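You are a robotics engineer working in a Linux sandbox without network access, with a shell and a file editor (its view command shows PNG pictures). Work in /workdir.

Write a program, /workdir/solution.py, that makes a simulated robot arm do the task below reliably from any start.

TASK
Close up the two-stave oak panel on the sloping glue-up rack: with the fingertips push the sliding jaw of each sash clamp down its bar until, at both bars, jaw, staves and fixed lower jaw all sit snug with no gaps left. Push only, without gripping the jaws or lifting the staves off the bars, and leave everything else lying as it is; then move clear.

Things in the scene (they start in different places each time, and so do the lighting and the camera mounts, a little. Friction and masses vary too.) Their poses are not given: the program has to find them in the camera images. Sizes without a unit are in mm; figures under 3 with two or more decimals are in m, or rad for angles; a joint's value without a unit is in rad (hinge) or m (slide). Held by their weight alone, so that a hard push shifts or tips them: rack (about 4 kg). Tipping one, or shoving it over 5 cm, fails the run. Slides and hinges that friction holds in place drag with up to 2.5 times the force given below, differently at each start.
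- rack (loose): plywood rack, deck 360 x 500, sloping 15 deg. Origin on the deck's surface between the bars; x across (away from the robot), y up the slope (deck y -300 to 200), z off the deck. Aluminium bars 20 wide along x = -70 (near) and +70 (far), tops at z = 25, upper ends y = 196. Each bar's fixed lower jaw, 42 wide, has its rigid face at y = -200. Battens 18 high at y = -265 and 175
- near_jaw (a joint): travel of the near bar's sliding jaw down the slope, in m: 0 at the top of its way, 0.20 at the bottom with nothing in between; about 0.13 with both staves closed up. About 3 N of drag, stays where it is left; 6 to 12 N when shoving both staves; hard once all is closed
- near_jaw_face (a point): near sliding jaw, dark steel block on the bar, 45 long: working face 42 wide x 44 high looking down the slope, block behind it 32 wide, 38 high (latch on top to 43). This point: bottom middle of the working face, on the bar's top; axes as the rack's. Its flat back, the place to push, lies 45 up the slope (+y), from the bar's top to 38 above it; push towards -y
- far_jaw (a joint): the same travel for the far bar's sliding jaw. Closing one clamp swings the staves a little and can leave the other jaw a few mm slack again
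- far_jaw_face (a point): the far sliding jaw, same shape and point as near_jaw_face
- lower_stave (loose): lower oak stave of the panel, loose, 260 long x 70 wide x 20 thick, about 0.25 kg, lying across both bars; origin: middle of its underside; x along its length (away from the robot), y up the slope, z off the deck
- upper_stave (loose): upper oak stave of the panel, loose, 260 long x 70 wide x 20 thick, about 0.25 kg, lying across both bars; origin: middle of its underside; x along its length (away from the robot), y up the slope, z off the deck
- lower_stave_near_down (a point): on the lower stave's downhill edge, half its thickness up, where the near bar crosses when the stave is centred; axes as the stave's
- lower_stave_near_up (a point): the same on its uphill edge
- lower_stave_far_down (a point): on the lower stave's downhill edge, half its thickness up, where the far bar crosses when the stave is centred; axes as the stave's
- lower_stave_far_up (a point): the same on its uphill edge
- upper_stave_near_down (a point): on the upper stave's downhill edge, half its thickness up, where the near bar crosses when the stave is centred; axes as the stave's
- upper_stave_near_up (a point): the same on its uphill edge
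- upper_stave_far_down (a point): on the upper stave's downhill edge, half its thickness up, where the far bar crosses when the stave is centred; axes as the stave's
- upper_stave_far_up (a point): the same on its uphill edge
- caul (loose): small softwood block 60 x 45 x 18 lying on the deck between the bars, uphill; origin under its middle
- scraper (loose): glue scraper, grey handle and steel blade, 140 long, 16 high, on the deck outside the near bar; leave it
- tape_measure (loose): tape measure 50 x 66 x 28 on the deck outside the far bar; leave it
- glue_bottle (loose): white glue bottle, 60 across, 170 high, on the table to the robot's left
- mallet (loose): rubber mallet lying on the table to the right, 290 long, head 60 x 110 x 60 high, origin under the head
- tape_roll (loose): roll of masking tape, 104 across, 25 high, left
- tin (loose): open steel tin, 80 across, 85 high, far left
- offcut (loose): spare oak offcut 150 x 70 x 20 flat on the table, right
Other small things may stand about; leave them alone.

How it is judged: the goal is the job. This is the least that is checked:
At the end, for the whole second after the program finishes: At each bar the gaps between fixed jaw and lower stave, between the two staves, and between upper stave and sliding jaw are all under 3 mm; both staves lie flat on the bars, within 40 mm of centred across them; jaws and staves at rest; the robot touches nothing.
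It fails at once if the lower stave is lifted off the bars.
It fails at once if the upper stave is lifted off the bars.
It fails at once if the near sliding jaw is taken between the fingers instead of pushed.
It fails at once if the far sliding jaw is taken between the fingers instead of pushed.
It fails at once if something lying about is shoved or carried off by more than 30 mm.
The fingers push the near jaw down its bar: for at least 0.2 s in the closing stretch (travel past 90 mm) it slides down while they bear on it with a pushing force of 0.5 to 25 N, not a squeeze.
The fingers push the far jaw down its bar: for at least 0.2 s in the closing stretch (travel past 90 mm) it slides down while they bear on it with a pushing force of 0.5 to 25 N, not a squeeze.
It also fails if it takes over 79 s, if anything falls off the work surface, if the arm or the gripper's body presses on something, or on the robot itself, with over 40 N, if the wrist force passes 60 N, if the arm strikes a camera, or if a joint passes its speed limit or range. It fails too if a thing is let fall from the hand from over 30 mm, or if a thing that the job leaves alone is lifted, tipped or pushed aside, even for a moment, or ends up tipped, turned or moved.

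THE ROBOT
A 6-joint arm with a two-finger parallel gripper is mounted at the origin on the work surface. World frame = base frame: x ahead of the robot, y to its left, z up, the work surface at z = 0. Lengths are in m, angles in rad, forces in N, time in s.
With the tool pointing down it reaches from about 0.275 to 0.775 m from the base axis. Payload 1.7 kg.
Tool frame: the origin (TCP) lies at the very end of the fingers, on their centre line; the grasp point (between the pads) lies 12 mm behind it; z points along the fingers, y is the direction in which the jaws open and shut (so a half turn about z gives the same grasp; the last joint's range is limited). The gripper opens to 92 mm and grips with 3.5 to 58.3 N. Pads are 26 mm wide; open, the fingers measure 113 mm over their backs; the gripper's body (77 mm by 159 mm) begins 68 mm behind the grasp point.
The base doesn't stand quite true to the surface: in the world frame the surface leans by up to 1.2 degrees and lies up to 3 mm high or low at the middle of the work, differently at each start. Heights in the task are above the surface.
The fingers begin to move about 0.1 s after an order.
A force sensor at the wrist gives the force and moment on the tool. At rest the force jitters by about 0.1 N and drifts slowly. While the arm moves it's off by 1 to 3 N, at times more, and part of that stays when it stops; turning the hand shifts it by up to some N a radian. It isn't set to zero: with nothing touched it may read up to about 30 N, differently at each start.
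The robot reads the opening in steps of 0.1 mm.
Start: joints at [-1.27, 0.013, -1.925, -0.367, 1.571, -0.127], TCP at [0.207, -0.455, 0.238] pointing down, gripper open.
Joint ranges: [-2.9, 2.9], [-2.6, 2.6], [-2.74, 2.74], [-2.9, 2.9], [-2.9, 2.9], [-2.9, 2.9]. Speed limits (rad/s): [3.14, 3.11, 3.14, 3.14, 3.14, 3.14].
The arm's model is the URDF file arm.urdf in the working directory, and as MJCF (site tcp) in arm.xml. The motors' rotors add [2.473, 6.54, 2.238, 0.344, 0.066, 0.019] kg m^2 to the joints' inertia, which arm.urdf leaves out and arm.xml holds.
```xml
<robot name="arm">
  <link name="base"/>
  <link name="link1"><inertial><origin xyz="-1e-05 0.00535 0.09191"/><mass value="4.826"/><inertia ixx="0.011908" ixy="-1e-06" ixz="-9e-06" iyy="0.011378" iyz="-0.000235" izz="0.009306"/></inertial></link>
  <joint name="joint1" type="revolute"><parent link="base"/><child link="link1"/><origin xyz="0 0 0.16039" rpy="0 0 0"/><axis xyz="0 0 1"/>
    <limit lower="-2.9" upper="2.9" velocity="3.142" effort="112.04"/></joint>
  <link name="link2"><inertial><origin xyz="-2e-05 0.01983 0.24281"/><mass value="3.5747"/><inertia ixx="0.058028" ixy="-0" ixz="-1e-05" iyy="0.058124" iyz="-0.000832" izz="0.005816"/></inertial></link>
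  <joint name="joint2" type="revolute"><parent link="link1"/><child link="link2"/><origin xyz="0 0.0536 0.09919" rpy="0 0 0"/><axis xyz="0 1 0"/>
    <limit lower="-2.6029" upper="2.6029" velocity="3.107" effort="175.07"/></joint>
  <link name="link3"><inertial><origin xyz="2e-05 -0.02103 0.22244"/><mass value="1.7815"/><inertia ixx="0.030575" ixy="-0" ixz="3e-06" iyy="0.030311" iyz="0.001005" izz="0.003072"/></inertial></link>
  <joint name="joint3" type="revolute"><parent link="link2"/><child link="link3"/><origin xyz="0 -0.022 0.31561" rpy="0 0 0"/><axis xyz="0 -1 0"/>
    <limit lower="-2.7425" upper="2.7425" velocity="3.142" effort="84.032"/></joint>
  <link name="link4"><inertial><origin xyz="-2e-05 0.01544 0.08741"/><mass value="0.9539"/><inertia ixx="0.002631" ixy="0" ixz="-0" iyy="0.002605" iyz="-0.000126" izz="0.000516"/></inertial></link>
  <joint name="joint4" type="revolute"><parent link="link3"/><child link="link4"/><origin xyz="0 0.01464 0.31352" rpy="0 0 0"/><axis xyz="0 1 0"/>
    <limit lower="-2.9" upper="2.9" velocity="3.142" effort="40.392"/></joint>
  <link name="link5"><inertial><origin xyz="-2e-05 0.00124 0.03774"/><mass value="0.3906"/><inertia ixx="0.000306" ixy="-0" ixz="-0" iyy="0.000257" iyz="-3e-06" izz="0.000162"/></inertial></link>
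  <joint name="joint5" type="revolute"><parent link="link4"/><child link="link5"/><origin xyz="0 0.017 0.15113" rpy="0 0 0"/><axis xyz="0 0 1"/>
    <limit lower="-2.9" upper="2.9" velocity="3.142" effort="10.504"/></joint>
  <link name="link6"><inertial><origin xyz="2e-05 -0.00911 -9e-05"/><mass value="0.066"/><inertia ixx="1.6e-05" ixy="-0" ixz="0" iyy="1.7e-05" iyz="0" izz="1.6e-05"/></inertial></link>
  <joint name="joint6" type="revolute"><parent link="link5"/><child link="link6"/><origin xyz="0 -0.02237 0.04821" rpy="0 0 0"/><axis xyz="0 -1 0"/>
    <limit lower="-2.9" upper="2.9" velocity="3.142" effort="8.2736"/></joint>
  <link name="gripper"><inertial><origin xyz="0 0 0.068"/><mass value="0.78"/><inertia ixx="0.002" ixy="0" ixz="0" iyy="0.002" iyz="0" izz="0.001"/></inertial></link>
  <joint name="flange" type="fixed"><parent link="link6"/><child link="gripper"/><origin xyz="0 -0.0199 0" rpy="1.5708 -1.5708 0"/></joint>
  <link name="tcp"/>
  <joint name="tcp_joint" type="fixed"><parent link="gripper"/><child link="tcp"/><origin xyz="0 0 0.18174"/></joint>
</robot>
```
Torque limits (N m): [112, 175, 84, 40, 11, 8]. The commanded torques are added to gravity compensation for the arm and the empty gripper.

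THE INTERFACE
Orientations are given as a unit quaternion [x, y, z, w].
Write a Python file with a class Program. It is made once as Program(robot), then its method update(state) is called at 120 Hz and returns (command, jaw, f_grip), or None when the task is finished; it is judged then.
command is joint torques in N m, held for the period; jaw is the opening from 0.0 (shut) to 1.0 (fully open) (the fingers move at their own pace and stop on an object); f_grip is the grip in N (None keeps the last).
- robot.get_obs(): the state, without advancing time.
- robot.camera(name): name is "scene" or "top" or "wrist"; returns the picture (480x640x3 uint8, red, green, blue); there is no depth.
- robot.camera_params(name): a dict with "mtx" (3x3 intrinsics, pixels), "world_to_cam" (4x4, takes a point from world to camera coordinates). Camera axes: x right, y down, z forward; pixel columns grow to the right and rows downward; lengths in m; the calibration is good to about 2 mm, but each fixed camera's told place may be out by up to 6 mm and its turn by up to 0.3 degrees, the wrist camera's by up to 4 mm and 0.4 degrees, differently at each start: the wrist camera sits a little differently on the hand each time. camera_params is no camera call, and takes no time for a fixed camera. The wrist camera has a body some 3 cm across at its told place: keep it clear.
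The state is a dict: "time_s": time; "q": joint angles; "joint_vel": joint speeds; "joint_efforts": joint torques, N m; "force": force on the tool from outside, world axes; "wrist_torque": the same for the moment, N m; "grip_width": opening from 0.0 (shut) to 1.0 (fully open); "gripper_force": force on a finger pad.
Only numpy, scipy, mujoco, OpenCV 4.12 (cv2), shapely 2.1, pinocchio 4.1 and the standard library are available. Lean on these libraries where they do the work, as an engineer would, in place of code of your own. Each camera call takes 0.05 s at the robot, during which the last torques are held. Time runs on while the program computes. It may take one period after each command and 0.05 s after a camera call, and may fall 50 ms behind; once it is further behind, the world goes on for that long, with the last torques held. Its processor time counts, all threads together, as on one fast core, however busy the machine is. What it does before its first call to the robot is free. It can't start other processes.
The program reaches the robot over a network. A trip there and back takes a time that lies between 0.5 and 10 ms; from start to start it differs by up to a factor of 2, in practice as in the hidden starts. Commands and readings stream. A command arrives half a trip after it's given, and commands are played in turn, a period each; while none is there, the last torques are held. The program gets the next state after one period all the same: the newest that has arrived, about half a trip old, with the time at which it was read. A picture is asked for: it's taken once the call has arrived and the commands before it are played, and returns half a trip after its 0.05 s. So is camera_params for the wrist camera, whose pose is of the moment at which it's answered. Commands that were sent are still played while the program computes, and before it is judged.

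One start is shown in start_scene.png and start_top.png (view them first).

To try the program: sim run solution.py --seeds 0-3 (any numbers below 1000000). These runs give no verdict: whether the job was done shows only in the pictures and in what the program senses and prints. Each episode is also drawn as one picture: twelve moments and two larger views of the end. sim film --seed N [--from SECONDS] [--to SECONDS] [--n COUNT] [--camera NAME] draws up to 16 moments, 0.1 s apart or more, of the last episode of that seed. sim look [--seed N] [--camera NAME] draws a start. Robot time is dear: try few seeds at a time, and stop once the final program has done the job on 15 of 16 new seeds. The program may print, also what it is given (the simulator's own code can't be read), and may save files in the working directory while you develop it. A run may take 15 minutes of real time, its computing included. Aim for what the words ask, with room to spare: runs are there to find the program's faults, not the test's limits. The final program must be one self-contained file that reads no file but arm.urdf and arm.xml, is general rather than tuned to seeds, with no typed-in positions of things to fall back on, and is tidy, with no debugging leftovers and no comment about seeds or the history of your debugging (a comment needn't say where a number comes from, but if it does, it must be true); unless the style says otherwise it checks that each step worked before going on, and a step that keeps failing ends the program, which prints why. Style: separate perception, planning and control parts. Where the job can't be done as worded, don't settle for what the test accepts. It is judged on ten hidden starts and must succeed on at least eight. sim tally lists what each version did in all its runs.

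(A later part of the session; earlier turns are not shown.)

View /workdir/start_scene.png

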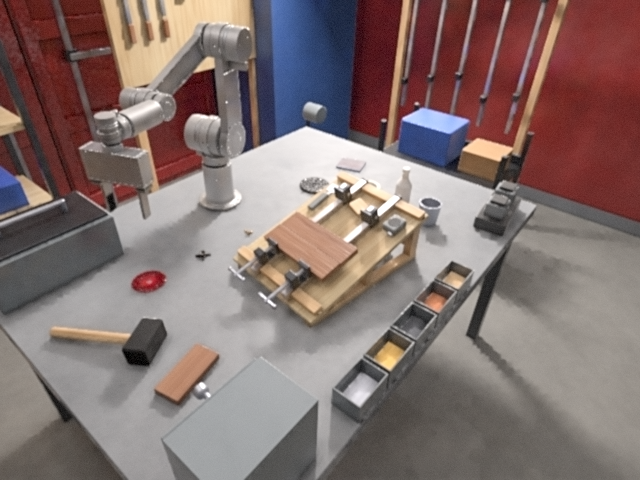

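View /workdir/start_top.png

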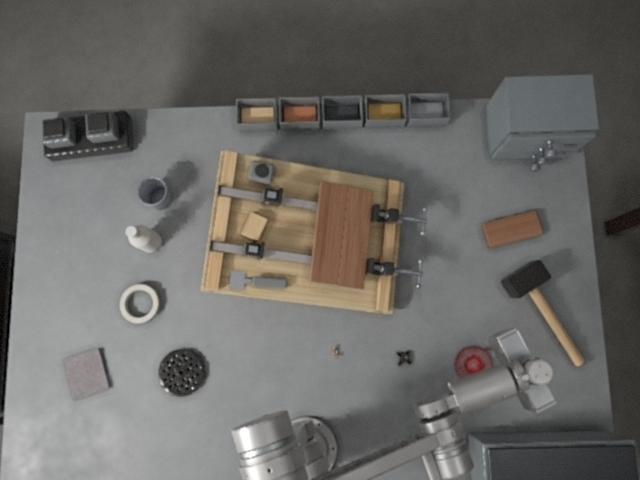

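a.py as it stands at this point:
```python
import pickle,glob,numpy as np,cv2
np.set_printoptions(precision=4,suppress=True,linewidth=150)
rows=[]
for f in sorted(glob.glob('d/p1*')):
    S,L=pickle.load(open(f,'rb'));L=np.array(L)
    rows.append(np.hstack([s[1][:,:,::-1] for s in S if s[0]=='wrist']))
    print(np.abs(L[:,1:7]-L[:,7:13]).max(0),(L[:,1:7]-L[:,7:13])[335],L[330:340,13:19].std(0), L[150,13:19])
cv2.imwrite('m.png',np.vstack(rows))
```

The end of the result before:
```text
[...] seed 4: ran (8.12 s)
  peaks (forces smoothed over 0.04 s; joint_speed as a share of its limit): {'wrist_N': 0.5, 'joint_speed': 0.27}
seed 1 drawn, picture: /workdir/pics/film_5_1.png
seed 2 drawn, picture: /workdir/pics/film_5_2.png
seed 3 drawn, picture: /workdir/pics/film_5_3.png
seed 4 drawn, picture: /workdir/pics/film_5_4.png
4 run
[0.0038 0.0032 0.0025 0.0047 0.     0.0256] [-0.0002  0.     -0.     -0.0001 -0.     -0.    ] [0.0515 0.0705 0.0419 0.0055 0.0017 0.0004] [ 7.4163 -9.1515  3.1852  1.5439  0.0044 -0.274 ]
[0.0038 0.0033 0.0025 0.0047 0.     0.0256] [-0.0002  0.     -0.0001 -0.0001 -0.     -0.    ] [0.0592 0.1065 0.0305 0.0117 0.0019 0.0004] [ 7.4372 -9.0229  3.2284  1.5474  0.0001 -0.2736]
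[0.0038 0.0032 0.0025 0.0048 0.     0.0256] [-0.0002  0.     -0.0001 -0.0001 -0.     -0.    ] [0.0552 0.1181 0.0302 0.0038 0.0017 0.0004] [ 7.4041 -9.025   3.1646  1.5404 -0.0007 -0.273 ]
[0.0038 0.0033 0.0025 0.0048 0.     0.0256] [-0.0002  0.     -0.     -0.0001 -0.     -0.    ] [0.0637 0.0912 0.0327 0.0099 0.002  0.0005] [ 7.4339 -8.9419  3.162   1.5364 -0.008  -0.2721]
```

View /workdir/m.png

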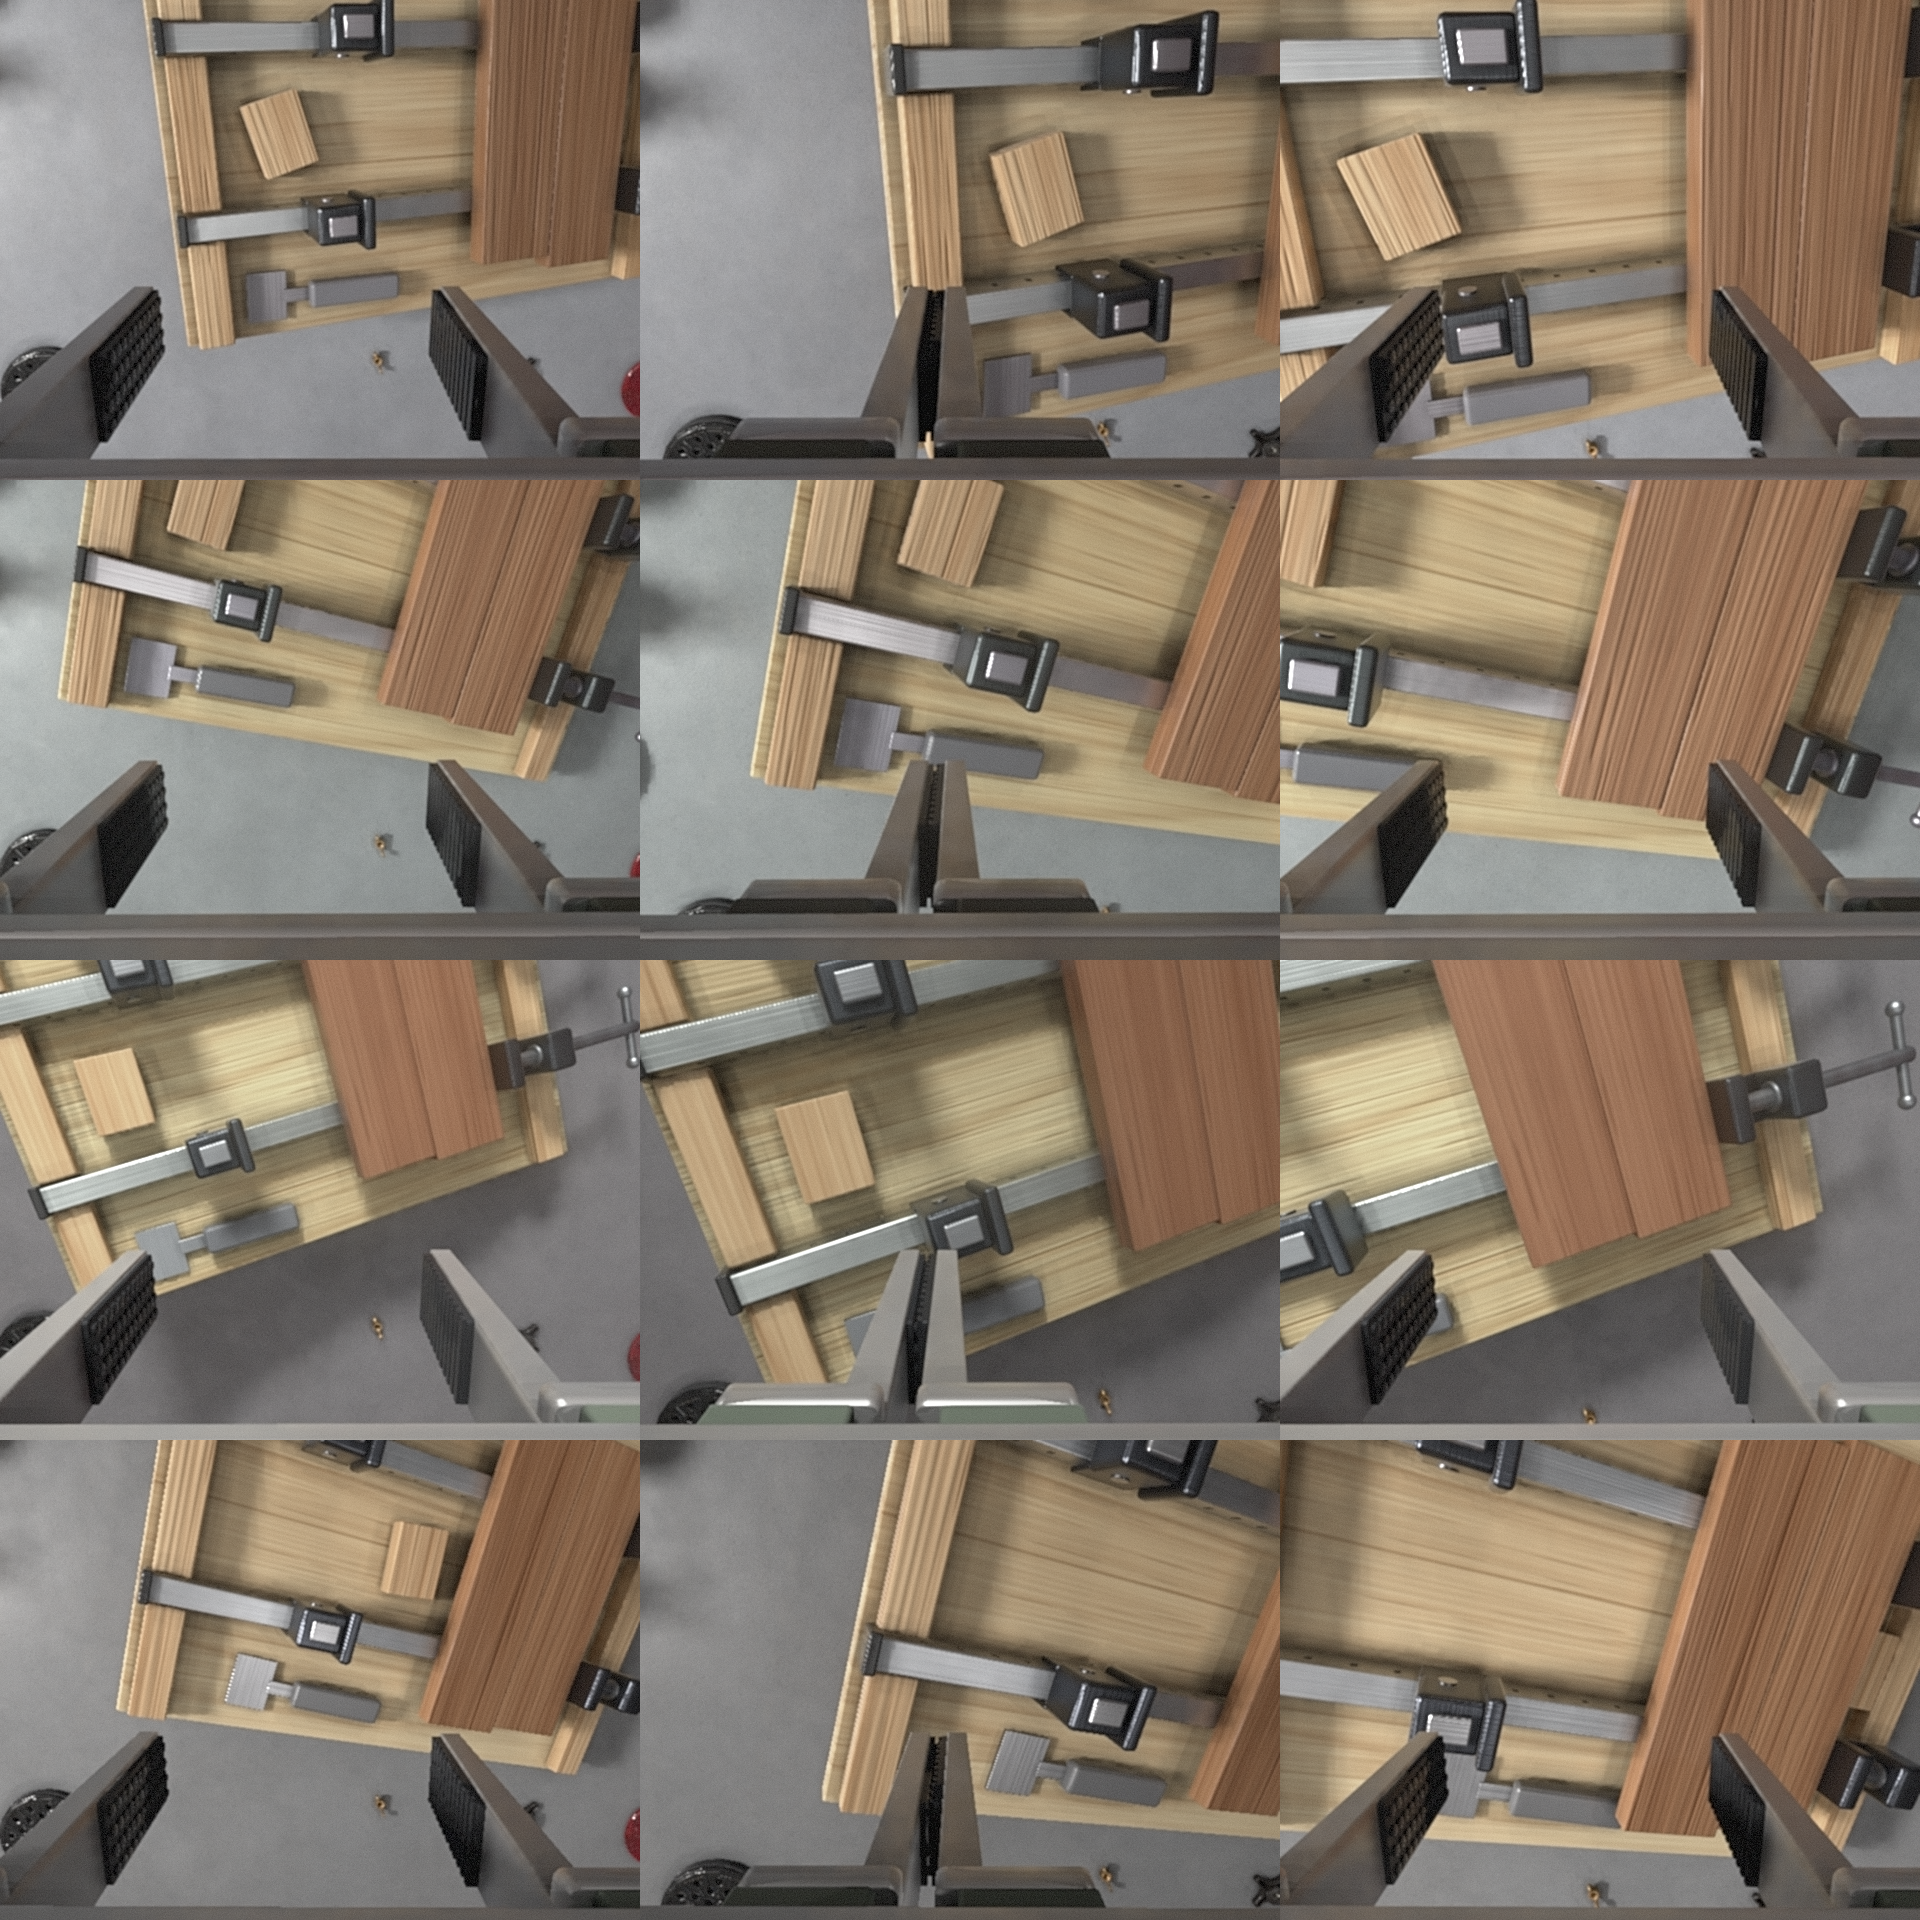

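```bash
cd /workdir; cat > head.py <<'E'
"""Close a two-stave panel by pushing the sliding jaws of two sash clamps down their bars.

Perception fits the rack's known shape to the pictures and measures jaws and staves on it.
Planning turns that into tool poses and decides which jaw to push next.
Control follows the poses with a joint servo and limits the push by the wrist force.
Lengths are in m; "rack coordinates" are those of the task (x across, y up the slope).
"""
from dataclasses import dataclass

import cv2
import mujoco
import numpy as np
from scipy.ndimage import gaussian_filter1d, map_coordinates
from scipy.optimize import least_squares
from scipy.spatial.transform import Rotation

cv2.setNumThreads(1)

# Sizes given in the task.
SLOPE = np.radians(15.0)
DECK_HALF_WIDTH, DECK_LOW, DECK_HIGH = 0.180, -0.300, 0.200
BARS = {"near": -0.070, "far": 0.070}
BAR_HALF_WIDTH, BAR_TOP = 0.010, 0.025
FIXED_FACE = -0.200
JAW_LENGTH, JAW_HALF_WIDTH, JAW_TOP = 0.045, 0.016, BAR_TOP + 0.038
JAW_WAY = 0.200
STAVE_LENGTH, STAVE_WIDTH, STAVE_TOP = 0.260, 0.070, BAR_TOP + 0.020
CLOSED_FACE = FIXED_FACE + 2 * STAVE_WIDTH
OPEN_FACE = CLOSED_FACE + 0.130


class Failure(Exception):
    """A step did not work; the message says why."""


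E
cat > perc.py <<'E'
# ---------------------------------------------------------------- perception

WOOD_LEVEL = 0.07  # woodiness above which a pixel counts as wood


class Rack:
    """Pose of the rack from [x, y, z, yaw, lean about x, lean about y]."""

    def __init__(self, params):
        self.params = np.array(params, float)
        yaw, lean_x, lean_y = self.params[3:]
        self.rot = Rotation.from_euler("ZYX", [yaw, lean_y, SLOPE + lean_x]).as_matrix()
        self.origin = self.params[:3]

    def to_world(self, points):
        return np.asarray(points) @ self.rot.T + self.origin

    def from_world(self, points):
        return (np.asarray(points) - self.origin) @ self.rot


class View:
    """A calibrated picture, with the colour measures that tell wood from metal and table."""

    def __init__(self, image, params):
        self.image = image
        self.mtx = np.asarray(params["mtx"])
        self.world_to_cam = np.asarray(params["world_to_cam"])
        self.cam_to_world = np.linalg.inv(self.world_to_cam)
        red, green, blue = cv2.split(image.astype(np.float32))
        self.warmth = red - blue
        self.brightness = (red + green + blue) / 3
        self.woodiness = self.warmth / (3 * self.brightness + 30)

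    def project(self, points):
        cam = points @ self.world_to_cam[:3, :3].T + self.world_to_cam[:3, 3]
        return (cam @ self.mtx.T)[..., :2] / cam[..., 2:]

    def on_table(self, pixels):
        """Where the rays through the pixels meet z = 0."""
        rays = np.c_[pixels, np.ones(len(pixels))] @ np.linalg.inv(self.mtx).T
        rays = rays @ self.cam_to_world[:3, :3].T
        eye = self.cam_to_world[:3, 3]
        return eye - rays * eye[2] / rays[:, 2:]

    @staticmethod
    def sample(channel, pixels):
        """Bilinear samples, NaN outside the picture."""
        return map_coordinates(channel, [pixels[..., 1], pixels[..., 0]], order=1, cval=np.nan)


def rack_outline(eye):
    """Points on the edges where wood meets grey, and the direction from wood to grey.

    These are the rim of the deck and those top edges of the bars whose side is hidden
    from the eye (given in rack coordinates).
    """
    points, outward = [], []

    def add(start, end, direction):
        count = int(np.linalg.norm(np.subtract(end, start)) / 0.008)
        points.append(np.linspace(start, end, count))
        outward.append(np.tile(direction, (count, 1)))

    for side in (-1, 1):
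        x = side * DECK_HALF_WIDTH
        add((x, DECK_LOW + 0.06, 0), (x, DECK_HIGH - 0.05, 0), (side, 0, 0))
        for bar in BARS.values():
            x = bar + side * BAR_HALF_WIDTH
            if side * (eye[0] - x) < 0:
                add((x, CLOSED_FACE + 0.02, BAR_TOP), (x, DECK_HIGH - 0.015, BAR_TOP), (-side, 0, 0))
    for x0, x1 in ((-0.17, -0.10), (-0.04, 0.04), (0.10, 0.17)):
        add((x0, DECK_LOW, 0), (x1, DECK_LOW, 0), (0, -1, 0))
        add((x0, DECK_HIGH, 0), (x1, DECK_HIGH, 0), (0, 1, 0))
    return np.vstack(points), np.vstack(outward)


def wood_edges(view, pixels, normals, reach):
    """Search `reach` pixels along each normal for a step from wood to grey.

    Returns the offsets of the steps in pixels and which of them are clear.
    """
    pitch = 0.5
    offsets = np.arange(-reach - 3, reach + 3.01, pitch)
    profiles = view.sample(view.woodiness, pixels[:, None] + offsets[:, None] * normals[:, None])
    drop = np.nan_to_num(-gaussian_filter1d(profiles, 2.0, axis=1, order=1))
    rows = np.arange(len(pixels))
    best = 6 + np.argmax(drop[:, 6:-6], axis=1)
    near = best[:, None] + np.arange(-4, 5)
    weight = np.maximum(drop[rows[:, None], near], 0) + 1e-9
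    found = (weight * offsets[near]).sum(axis=1) / weight.sum(axis=1)
    wood, grey = profiles[rows, best - 6], profiles[rows, best + 6]
    return found, (wood > WOOD_LEVEL) & (grey < WOOD_LEVEL) & (wood - grey > 0.05)


def fit_rack(view, rack, reaches):
    """Refine the rack's pose on its edges, with one search and fit for each reach (pixels)."""
    for reach in reaches:
        points, outward = rack_outline(rack.from_world(view.cam_to_world[:3, 3]))
        pixels = view.project(rack.to_world(points))
        along = view.project(rack.to_world(points + 0.001 * np.cross(outward, (0, 0, 1)))) - pixels
        normals = np.c_[along[:, 1], -along[:, 0]] / np.linalg.norm(along, axis=1, keepdims=True)
        offsets, clear = wood_edges(view, pixels, normals, reach)
        if clear.sum() < 60:
            raise Failure("too few of the rack's edges are visible")
        points, normals = points[clear], normals[clear]
        targets = pixels[clear] + offsets[clear, None] * normals

        def misfit(params):
            error = view.project(Rack(params).to_world(points)) - targets
            return np.r_[(error * normals).sum(axis=1), params[4:] / np.radians(0.7)]

        fit = least_squares(misfit, rack.params, loss="cauchy", f_scale=max(0.7, reach / 6),
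                            x_scale=0.01, ftol=1e-4, max_nfev=12)
        rack = Rack(fit.x)
        yield
    agree = np.abs(fit.fun[:-2]) < 1.5
    across = outward[clear, 0] != 0
    if (agree & across).sum() < 35 or (agree & ~across).sum() < 12:
        raise Failure("the rack's shape does not match the picture")
    return rack


def find_rack(view):
    """Pose of the rack from the overhead picture, where it is the largest patch of wood."""
    hue = cv2.cvtColor(view.image, cv2.COLOR_RGB2HSV)[..., 0]
    wood = ((view.woodiness > WOOD_LEVEL) & (hue > 5) & (hue < 40)).astype(np.uint8)
    wood = cv2.morphologyEx(wood, cv2.MORPH_OPEN, np.ones((3, 3), np.uint8))
    contours = cv2.findContours(wood, cv2.RETR_EXTERNAL, cv2.CHAIN_APPROX_SIMPLE)[0]
    if not contours:
        raise Failure("no wood in the overhead picture")
    corners = cv2.boxPoints(cv2.minAreaRect(max(contours, key=cv2.contourArea)))
    ground = view.on_table(corners)
    across = min(ground[1] - ground[0], ground[2] - ground[1], key=np.linalg.norm)
    across = across * np.sign(across @ ground.mean(axis=0))
    deck = np.array([(x, y, 0) for x in (-DECK_HALF_WIDTH, DECK_HALF_WIDTH)
                     for y in (DECK_LOW, DECK_HIGH)])
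    guess = np.r_[ground.mean(axis=0), np.arctan2(across[1], across[0])]

    def deck_pixels(params):
        return view.project(Rack(np.r_[params, 0, 0]).to_world(deck))

    order = np.linalg.norm(deck_pixels(guess)[:, None] - corners, axis=2).argmin(axis=1)
    fit = least_squares(lambda params: (deck_pixels(params) - corners[order]).ravel(), guess)
    yield
    return (yield from fit_rack(view, Rack(np.r_[fit.x, 0, 0]), (12, 6, 3)))


E
cat > t.py <<'E'
exec(open('head.py').read()+open('perc.py').read())
import pickle,glob,time
np.set_printoptions(precision=4,suppress=True,linewidth=150)
def go(g):
    try:
        while True: next(g)
    except StopIteration as e: return e.value
def draw(v,r):
    im=v.image[:,:,::-1].copy()
    for p in v.project(r.to_world(rack_outline(r.from_world(v.cam_to_world[:3,3]))[0])): cv2.circle(im,tuple((p*16).astype(int)),12,(0,255,0),-1,cv2.LINE_AA,4)
    return im
if __name__=='__main__':
  rows=[]
  for f in sorted(glob.glob('d/p1*')):
    S,L=pickle.load(open(f,'rb'))
    t=time.time();v=View(*S[0][1:3]); r=go(find_rack(v)); print(r.params,time.time()-t)
    w=View(*S[2][1:3])
    try: r2=go(fit_rack(w,r,(25,10,4))); print(r2.params)
    except Failure as e: print(e); r2=r
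    rows.append(np.hstack([draw(v,r),draw(w,r),draw(w,r2)]))
  cv2.imwrite('m.png',np.vstack(rows))
E
python3 t.py
```

View /workdir/m.png

```text
[ 0.527  -0.0855  0.1315  0.0523  0.0519 -0.0058] 0.023464202880859375
[ 0.5317 -0.0788  0.1122  0.0463  0.0065 -0.0258]
[ 0.5773 -0.0303  0.1283 -0.2565  0.0273 -0.0055] 0.015422582626342773
[ 0.5828 -0.0275  0.1104 -0.2471 -0.0088  0.0165]
[0.551  0.0572 0.135  0.2667 0.028  0.0091] 0.014943838119506836
[0.5571 0.0532 0.1144 0.2712 0.0119 0.0245]
[ 0.5411 -0.0709  0.1364 -0.2444  0.0467  0.0032] 0.016748428344726562
[ 0.5402 -0.0711  0.1119 -0.2452  0.0089  0.0083]
```

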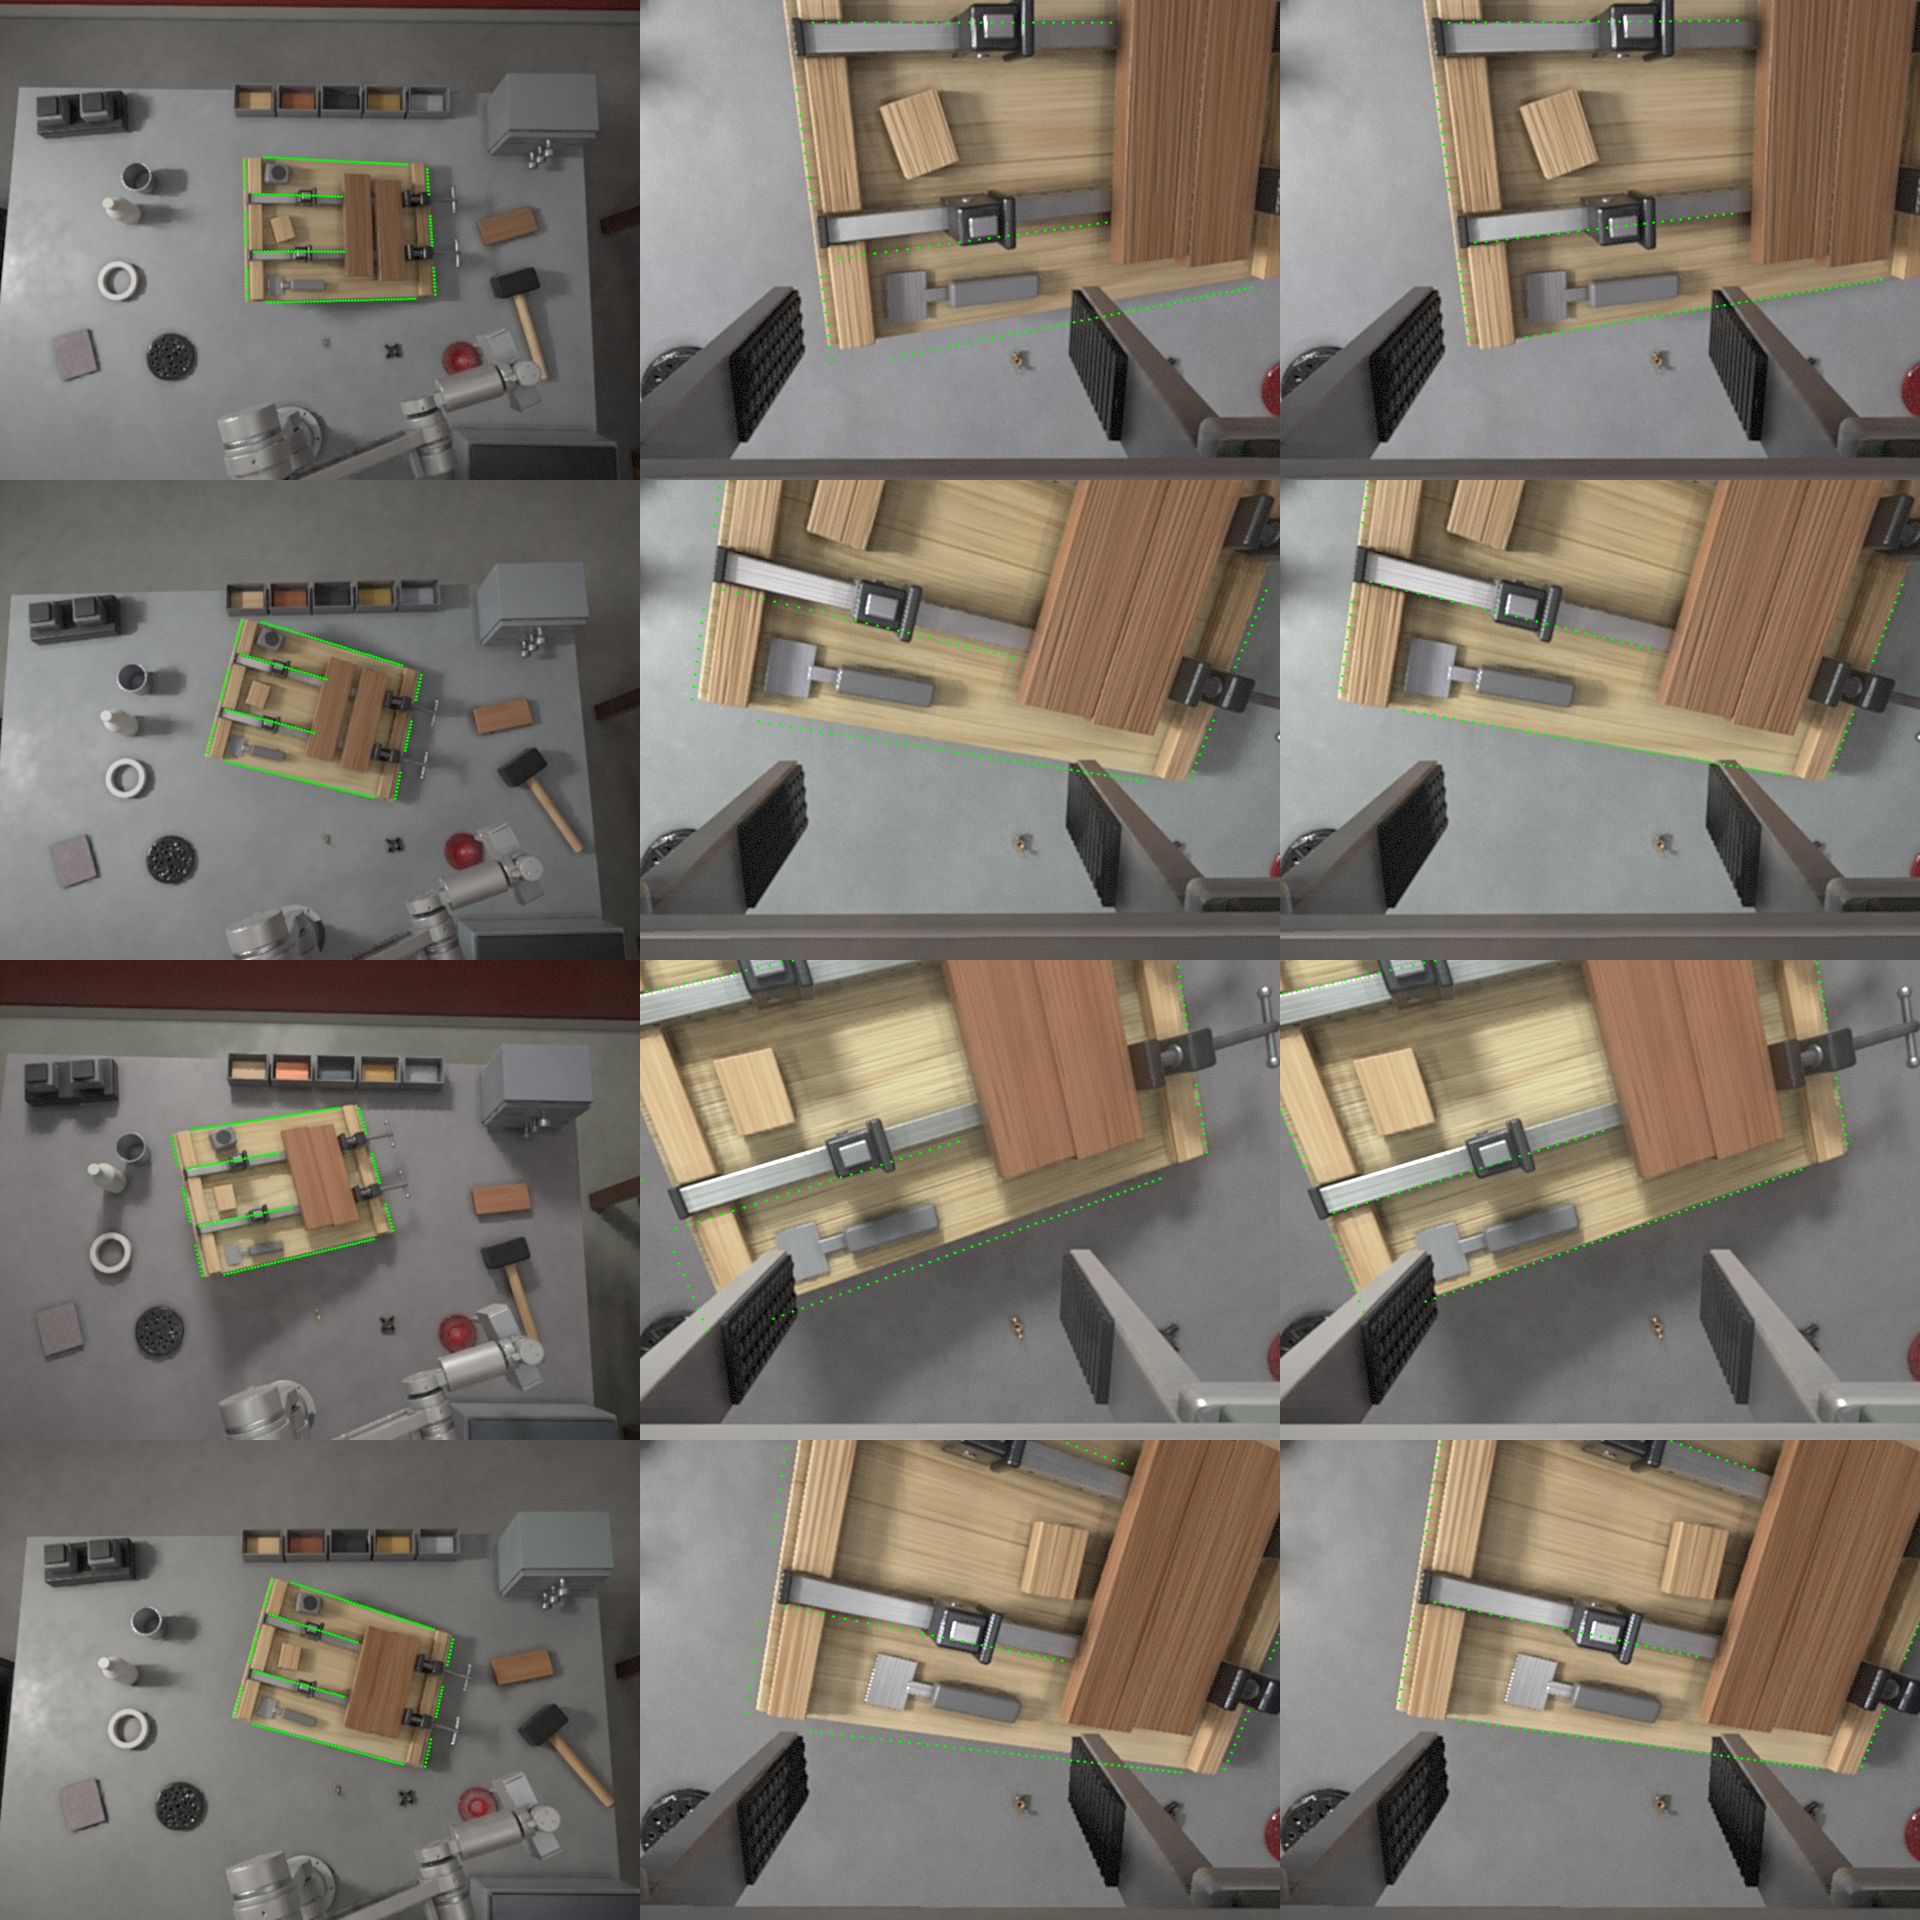

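```bash
cd /workdir; python3 - <<'E'
s=open('perc.py').read()
s=s.replace('''def fit_rack(view, rack, reaches):
    """Refine the rack's pose on its edges, with one search and fit for each reach (pixels)."""''','''def fit_rack(view, rack, reaches, lean_spread):
    """Refine the rack's pose on its edges, with one search and fit for each reach (pixels).

    Yields between the fits so that the servo keeps running.
    """''')
s=s.replace("params[4:] / np.radians(0.7)","params[4:] / lean_spread")
s=s.replace("(12, 6, 3)))","(12, 6, 3), np.radians(0.1)))")
s=s.replace('''        self.warmth = red - blue
        self.brightness = (red + green + blue) / 3
        self.woodiness = self.warmth / (3 * self.brightness + 30)
''','''        total = red + green + blue + 30
        self.woodiness = (red - blue) / total
        self.redness = (red - green) / total
''')
s=s.replace('the colour measures that tell wood from metal and table."""','colour measures: wood against grey, oak against plywood."""')
s+='''PITCH = 0.0005  # spacing of the samples in profiles across the rack


def profile(view, rack, channel, starts, direction, length):
    """Mean of a channel along parallel lines in rack coordinates, and the distances along them."""
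    steps = np.arange(0, length, PITCH)
    points = np.asarray(starts)[:, None] + steps[:, None] * np.asarray(direction)
    values = view.sample(channel, view.project(rack.to_world(points)))
    return steps, np.nan_to_num(values).mean(axis=0)


def rising_step(steps, values, before, after):
    """Place and height of the best rise from a low stretch `before` to a high one `after` long."""
    low, high, blur = int(before / PITCH), int(after / PITCH), 6
    total = np.r_[0, np.cumsum(values)]
    index = np.arange(low, len(values) - high)
    rise = (total[index + high] - total[index]) / high - (total[index] - total[index - low]) / low
    near = index[np.argmax(rise)] + np.arange(-blur, blur + 1)
    slope = np.maximum(gaussian_filter1d(values, 1.5, order=1)[near], 0) ** 2 + 1e-12
    return np.average(steps[near], weights=slope), rise.max()


def find_jaw_face(view, rack, name):
    """y of a sliding jaw's face, from its back edge where it overhangs the outside of the bar."""
    bar = BARS[name]
    first, last = OPEN_FACE - JAW_WAY, OPEN_FACE + JAW_LENGTH + 0.025
    starts = [(bar + np.sign(bar) * out, first, JAW_TOP) for out in (0.010, 0.011, 0.012)]
    steps, values = profile(view, rack, view.woodiness, starts, (0, 1, 0), last - first)
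    back, rise = rising_step(steps, np.minimum(values, 2 * WOOD_LEVEL), JAW_LENGTH - 0.005, 0.015)
    if rise < 0.05:
        raise Failure(f"cannot see the {name} sliding jaw")
    return first + back - JAW_LENGTH


def find_panel_edge(view, rack, name):
    """y of the upper stave's uphill edge just inside a bar."""
    last = CLOSED_FACE + 0.075
    starts = [(BARS[name] * share, last, STAVE_TOP) for share in (0.45, 0.5, 0.55)]
    steps, values = profile(view, rack, view.redness, starts, (0, -1, 0), 0.130)
    edge, rise = rising_step(steps, values, 0.015, 0.040)
    if rise < 0.015:
        raise Failure(f"cannot see the upper stave at the {name} bar")
    return last - edge


def find_stave_offset(view, rack, middle):
    """How far the stave that covers y = middle lies from centred across the bars."""
    first = -DECK_HALF_WIDTH
    starts = [(first, middle + shift, STAVE_TOP) for shift in np.linspace(-0.015, 0.005, 5)]
    steps, values = profile(view, rack, view.redness, starts, (1, 0, 0), 0.140)
    end, rise = rising_step(steps, values, 0.008, 0.030)
    if rise < 0.015:
        raise Failure("cannot see the end of a stave")
    return first + end + STAVE_LENGTH / 2


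@dataclass
class Survey:
    """What one wrist picture tells: rack pose, and by bar the jaw's face and the panel's edge."""
    rack: Rack
    faces: dict
    edges: dict
    view: View

    def slack(self, name):
        """Sum of the three gaps at a bar."""
        return self.faces[name] - CLOSED_FACE

    def stave_offsets(self):
        """Sideways offsets of the two staves once they are closed up."""
        return [find_stave_offset(self.view, self.rack, FIXED_FACE + share * STAVE_WIDTH)
                for share in (0.5, 1.5)]


def survey_rack(view, rack):
    rack = yield from fit_rack(view, rack, (28, 12, 5, 3), np.radians(0.7))
    return Survey(rack, {name: find_jaw_face(view, rack, name) for name in BARS},
                  {name: find_panel_edge(view, rack, name) for name in BARS}, view)


'''
open('perc2.py','w').write(s)
E
cat > plan.py <<'E'
# ------------------------------------------------------------------ planning

TIP_HALF_THICKNESS = 0.007  # from the centre line of the shut fingers to the leading tip edge
PUSH_HEIGHT = BAR_TOP + 0.018
HOVER_HEIGHT = JAW_TOP + 0.030
STAND_OFF = 0.018  # room left behind a jaw when the fingers come down
OVERRUN = 0.010  # a stroke ends this far past the closed place if nothing stops it
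SURVEY_EYE, SURVEY_AIM = (0.0, -0.050, 0.440), (-0.075, -0.050, 0.0)


def survey_pose(rack, cam_to_tool):
    """Tool pose from which the wrist camera sees both clamps clear of the fingers."""
    eye = rack.to_world(SURVEY_EYE)
    forward = rack.to_world(SURVEY_AIM) - eye
    forward /= np.linalg.norm(forward)
    right = -rack.rot[:, 1]
    rot = np.column_stack([right, np.cross(forward, right), forward]) @ cam_to_tool[:3, :3].T
    return eye - rot @ cam_to_tool[:3, 3], rot


@dataclass
class Stroke:
    """One push with the shut fingers: down behind the jaw, then along the bar."""
    rot: np.ndarray
    hover: np.ndarray
    start: np.ndarray
    direction: np.ndarray
    length: float
    start_face: float  # y of a jaw face that the fingers would touch at the start
    fast_length: float  # part of the way in which the jaw meets nothing


def plan_stroke(survey, name, face, goal):
    """Stroke that takes a jaw's face from y = face towards y = goal.

    The tool stands upright, so that on the slope the fingertip leads and meets the jaw's back.
    """
    rack = survey.rack
    yaw = rack.params[3]
    start_face = face + STAND_OFF
    y = start_face + JAW_LENGTH + TIP_HALF_THICKNESS
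    return Stroke(rot=Rotation.from_euler("ZX", [yaw, np.pi]).as_matrix(),
                  hover=rack.to_world((BARS[name], y, HOVER_HEIGHT)),
                  start=rack.to_world((BARS[name], y, PUSH_HEIGHT)),
                  direction=-rack.rot[:, 1], length=start_face - goal, start_face=start_face,
                  fast_length=start_face - survey.edges[name] - 0.008)


def first_goal(survey):
    """The near jaw first takes up only half of the gaps, so that the staves swing less."""
    return max((survey.edges["near"] + CLOSED_FACE) / 2, CLOSED_FACE + 0.006)


E
cat > ctl2.py <<'E'
# ------------------------------------------------------------------- control

PERIOD = 1 / 120
STIFFNESS = np.array([2200.0, 4000.0, 1800.0, 450.0, 130.0, 25.0])
DAMPING = np.array([130.0, 250.0, 105.0, 20.0, 4.5, 0.9])
INTEGRAL_RATE = 4.0
INTEGRAL_LIMIT = np.array([20.0, 20.0, 15.0, 8.0, 6.0, 1.5])
FAST_PUSH, SLOW_PUSH = 0.045, 0.015  # m/s
BUMP_FORCE = 10.0  # N; ends a move that should touch nothing


E
cat ctl.py >> ctl2.py
cat >> ctl2.py <<'E'


def smooth_steps(duration):
    """Minimum-jerk progress from 0 to 1, one value a period."""
    u = np.linspace(0, 1, max(2, int(duration / PERIOD)) + 1)[1:]
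    return u ** 3 * (10 - 15 * u + 6 * u ** 2)


class Controller:
    """Joint servo and the motions built on it. Motions are generators that yield each period."""

    def __init__(self, arm, state):
        self.arm = arm
        self.state = state
        self.force = np.array(state["force"])
        self.target = np.array(state["q"])
        self.last_target = self.target
        self.last_speed = np.zeros(6)
        self.integral = np.zeros(6)

    def sense(self, state):
        self.state = state
        self.force = self.force + 0.3 * (state["force"] - self.force)

    def torque(self):
        speed = (self.target - self.last_target) / PERIOD
        acceleration = np.clip((speed - self.last_speed) / PERIOD, -5, 5)
        self.last_target, self.last_speed = self.target, speed
        spring = STIFFNESS * (self.target - self.state["q"])
        self.integral = np.clip(self.integral + INTEGRAL_RATE * PERIOD * spring,
                                -INTEGRAL_LIMIT, INTEGRAL_LIMIT)
        return (self.arm.torque(self.target, speed, acceleration) + spring + self.integral
                + DAMPING * (speed - self.state["joint_vel"]))

    def tool(self):
        return self.arm.tcp(self.state["q"])

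    def wait(self, duration):
        for _ in range(int(duration / PERIOD)):
            yield

    def swing(self, pos, rot):
        """Move through free space along a line in joint space."""
        start = self.target
        way = self.arm.solve(pos, rot, start) - start
        for share in smooth_steps(max(1.2, 1.7 * np.abs(way).max())):
            self.target = start + share * way
            yield

    def line(self, pos, rot, speed, guarded=False):
        """Move the tool along a straight line; if guarded, stop and return False on a touch."""
        start, start_rot = self.arm.tcp(self.target)
        turn = cv2.Rodrigues(rot @ start_rot.T)[0]
        rest = self.force
        for share in smooth_steps(0.35 + np.linalg.norm(pos - start) / speed):
            if guarded and np.linalg.norm(self.force - rest) > BUMP_FORCE:
                return False
            self.target = self.arm.solve(start + share * (pos - start),
                                         cv2.Rodrigues(share * turn)[0] @ start_rot, self.target)
            yield
        return True

    def advance(self, stroke, limit):
        """Push along the stroke, slowing to a stand as the force nears the limit.

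        Returns how far the fingers got and whether they were stopped.
        """
        rest = self.force
        ordered, speed, reached = 0.0, 0.0, []
        window = int(0.4 / PERIOD)
        while ordered < stroke.length:
            load = self.force - rest
            push = -load @ stroke.direction
            if np.linalg.norm(load) > limit + 12:
                break
            reached.append((self.tool()[0] - stroke.start) @ stroke.direction)
            if push > limit - 2 and len(reached) > window and reached[-1] - reached[-window] < 0.0003:
                return reached[-1], True
            cruise = FAST_PUSH if STAND_OFF + 0.004 < ordered < stroke.fast_length else SLOW_PUSH
            wanted = np.clip(0.003 * (limit - push), -SLOW_PUSH, cruise)
            speed += np.clip(wanted - speed, -0.4 * PERIOD, 0.15 * PERIOD)
            ordered += speed * PERIOD
            self.target = self.arm.solve(stroke.start + ordered * stroke.direction, stroke.rot,
                                         self.target)
            yield
        return reached[-1], False

    def push(self, stroke, limit):
        """Come down behind the jaw, push, back off and rise.

        Returns the y at which the jaw's face was left and whether it met a stop.
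        """
        yield from self.line(stroke.hover, stroke.rot, 0.20)
        yield from self.wait(0.1)
        if not (yield from self.line(stroke.start, stroke.rot, 0.08, guarded=True)):
            yield from self.line(stroke.hover, stroke.rot, 0.08)
            raise Failure("the fingers met something on the way down behind the jaw")
        yield from self.wait(0.2)
        reached, stopped = yield from self.advance(stroke, limit)
        back = (reached - 0.010) * stroke.direction
        yield from self.line(stroke.start + back, stroke.rot, 0.08)
        yield from self.line(stroke.hover + back, stroke.rot, 0.15)
        return stroke.start_face - reached, stopped


E
cat > main.py <<'E'
# ------------------------------------------------------------------- the job

PUSH_LIMITS = (17.0, 20.0, 23.0)  # N, one for each attempt
SNUG_SLACK = 0.002  # sum of a bar's three gaps that passes as closed
SETTLED = 0.0007  # a jaw pushed again that gives less than this was snug already
CENTRED = 0.040
LAST_PUSH_TIME = 64.0  # s; a later push would not end in time


class Program:
    def __init__(self, robot):
        self.robot = robot
        self.arm = Arm()
        self.control = None
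        self.cam_to_tool = None
        self.job = self.run()

    def update(self, state):
        if self.control is None:
            self.control = Controller(self.arm, state)
        self.control.sense(state)
        try:
            next(self.job)
        except StopIteration:
            return None
        return self.control.torque(), 0.0, 20.0

    def run(self):
        try:
            yield from self.close_panel()
        except Failure as failure:
            print(f"Stopped: {failure}.")
        yield from self.control.wait(0.3)

    def view(self, camera):
        return View(self.robot.camera(camera), self.robot.camera_params(camera))

    def locate_wrist_camera(self):
        tool = np.eye(4)
        tool[:3, 3], tool[:3, :3] = self.control.tool()
        world_to_cam = self.robot.camera_params("wrist")["world_to_cam"]
        self.cam_to_tool = np.linalg.inv(world_to_cam @ tool)

    def survey(self, rack):
        """Take the hand up clear of the rack and measure it from there; looks up to three times."""
        for looks_left in (2, 1, 0):
            pos, rot = survey_pose(rack, self.cam_to_tool)
            yield from self.control.swing(pos + (0, 0, 0.015 * (2 - looks_left)), rot)
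            yield from self.control.wait(0.4)
            try:
                return (yield from survey_rack(self.view("wrist"), rack))
            except Failure:
                if not looks_left:
                    raise

    def push(self, survey, name, face, goal, limit):
        stroke = plan_stroke(survey, name, face, goal)
        return (yield from self.control.push(stroke, limit))

    def tighten(self, survey, limit):
        """Push the jaws home in turn until one that was home before gives no further."""
        faces = dict(survey.faces)
        if faces["near"] > first_goal(survey) + 0.005:
            faces["near"], _ = yield from self.push(survey, "near", faces["near"],
                                                    first_goal(survey), limit)
        home = set()
        for name in ("far", "near") * 3:
            if self.control.state["time_s"] > LAST_PUSH_TIME:
                return
            before = faces[name]
            faces[name], stopped = yield from self.push(survey, name, before,
                                                        CLOSED_FACE - OVERRUN, limit)
            if not stopped:
                print(f"The {name} jaw met no firm stop; looking again.")
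                return
            if name in home and before - faces[name] < SETTLED:
                return
            home.add(name)

    def close_panel(self):
        self.locate_wrist_camera()
        rack = yield from find_rack(self.view("top"))
        survey = yield from self.survey(rack)
        for limit in PUSH_LIMITS:
            yield from self.tighten(survey, limit)
            survey = yield from self.survey(survey.rack)
            slack = ", ".join(f"{name} {1000 * survey.slack(name):.1f} mm" for name in BARS)
            if all(abs(survey.slack(name)) < SNUG_SLACK for name in BARS):
                if np.abs(survey.stave_offsets()).max() > CENTRED:
                    raise Failure("the panel is closed but a stave lies off centre")
                print(f"Panel closed; slack seen: {slack}.")
                return
            if self.control.state["time_s"] > LAST_PUSH_TIME - 6:
                break
        raise Failure(f"the panel will not close; slack seen: {slack}")
E
cat > dbg.py <<'E'


import pickle,time
_P=Program
class Program(_P):
    def __init__(s,r):
        super().__init__(r); s.log=[]; s.shots=[]; s.ev=[]
    def view(s,c):
        v=super().view(c); s.shots.append((c,v.image,dict(mtx=v.mtx,world_to_cam=v.world_to_cam))); return v
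    def survey(s,rack):
        r=yield from super().survey(rack)
        print('survey t=%.1f'%s.control.state['time_s'],np.round(r.rack.params,4),{k:round(float(v)*1e3,1) for k,v in r.faces.items()},{k:round(float(v)*1e3,1) for k,v in r.edges.items()},np.round(np.array(r.stave_offsets())*1e3,1))
        s.ev.append(r.rack.params); return r
    def push(s,sv,name,face,goal,limit):
        r=yield from super().push(sv,name,face,goal,limit)
        print('push t=%.1f %s %.1f -> %.1f %s'%(s.control.state['time_s'],name,face*1e3,r[0]*1e3,r[1])); return r
    def update(s,st):
        o=super().update(st)
        s.log.append(np.r_[st['time_s'],s.control.tool()[0],s.arm.tcp(s.control.target)[0],st['force'],st['grip_width'],st['gripper_force']])
        if o is None:
            n='d/r_%d.pkl'%time.time_ns(); print(n); pickle.dump((s.shots,s.log,s.ev),open(n,'wb'))
        return o
E
cat head.py perc2.py plan.py ctl2.py main.py > solution.py; cat solution.py dbg.py > dev.py; sim run dev.py --seeds 3-4
```

```text
seed 3: ran (50.05 s)
  peaks (forces smoothed over 0.04 s; joint_speed as a share of its limit): {'wrist_N': 23.01, 'joint_speed': 0.33}
  printed:
    survey t=1.8 [ 0.5315 -0.0783  0.1121  0.0479  0.0083 -0.0206] {'near': 48.0, 'far': 32.0} {'near': -59.9, 'far': -60.7} [-31.9 -32.1]
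    push t=10.2 near 48.0 -> -54.1 False
    push t=18.4 far 32.0 -> -59.1 True
    push t=24.2 near -54.1 -> -59.9 True
    push t=29.9 far -59.1 -> -62.0 True
    push t=35.5 near -59.9 -> -63.5 True
    push t=41.2 far -62.0 -> -65.8 True
    push t=46.8 near -63.5 -> -66.5 True
    survey t=48.5 [ 0.5371 -0.0885  0.1115  0.0402  0.0124 -0.0202] {'near': -58.8, 'far': -58.5} {'near': -59.1, 'far': -59.4} [-32.  -32.3]
    Panel closed; slack seen: near 1.2 mm, far 1.5 mm.
    d/r_1799214626409661664.pkl
seed 4: ran (34.43 s)
  peaks (forces smoothed over 0.04 s; joint_speed as a share of its limit): {'wrist_N': 21.3, 'joint_speed': 0.35}
  printed:
    survey t=1.9 [ 0.5837 -0.0265  0.1126 -0.2475 -0.0081  0.0128] {'near': 51.0, 'far': 60.9} {'near': -61.3, 'far': -60.8} [2.3 7. ]
    push t=9.9 near 51.0 -> -54.1 False
    push t=19.4 far 60.9 -> -64.6 True
    push t=26.0 near -54.1 -> -67.6 True
    push t=31.1 far -64.6 -> -68.2 False
    The far jaw met no firm stop; looking again.
    survey t=32.8 [ 0.5826 -0.0378  0.1123 -0.2519 -0.0045  0.0114] {'near': -59.5, 'far': -59.1} {'near': -60.3, 'far': -59.8} [2.7 7.3]
    Panel closed; slack seen: near 0.5 mm, far 0.9 mm.
    d/r_1799214615590837923.pkl
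seed 3 drawn, picture: /workdir/pics/film_7_3.png
seed 4 drawn, picture: /workdir/pics/film_7_4.png
2 run
```

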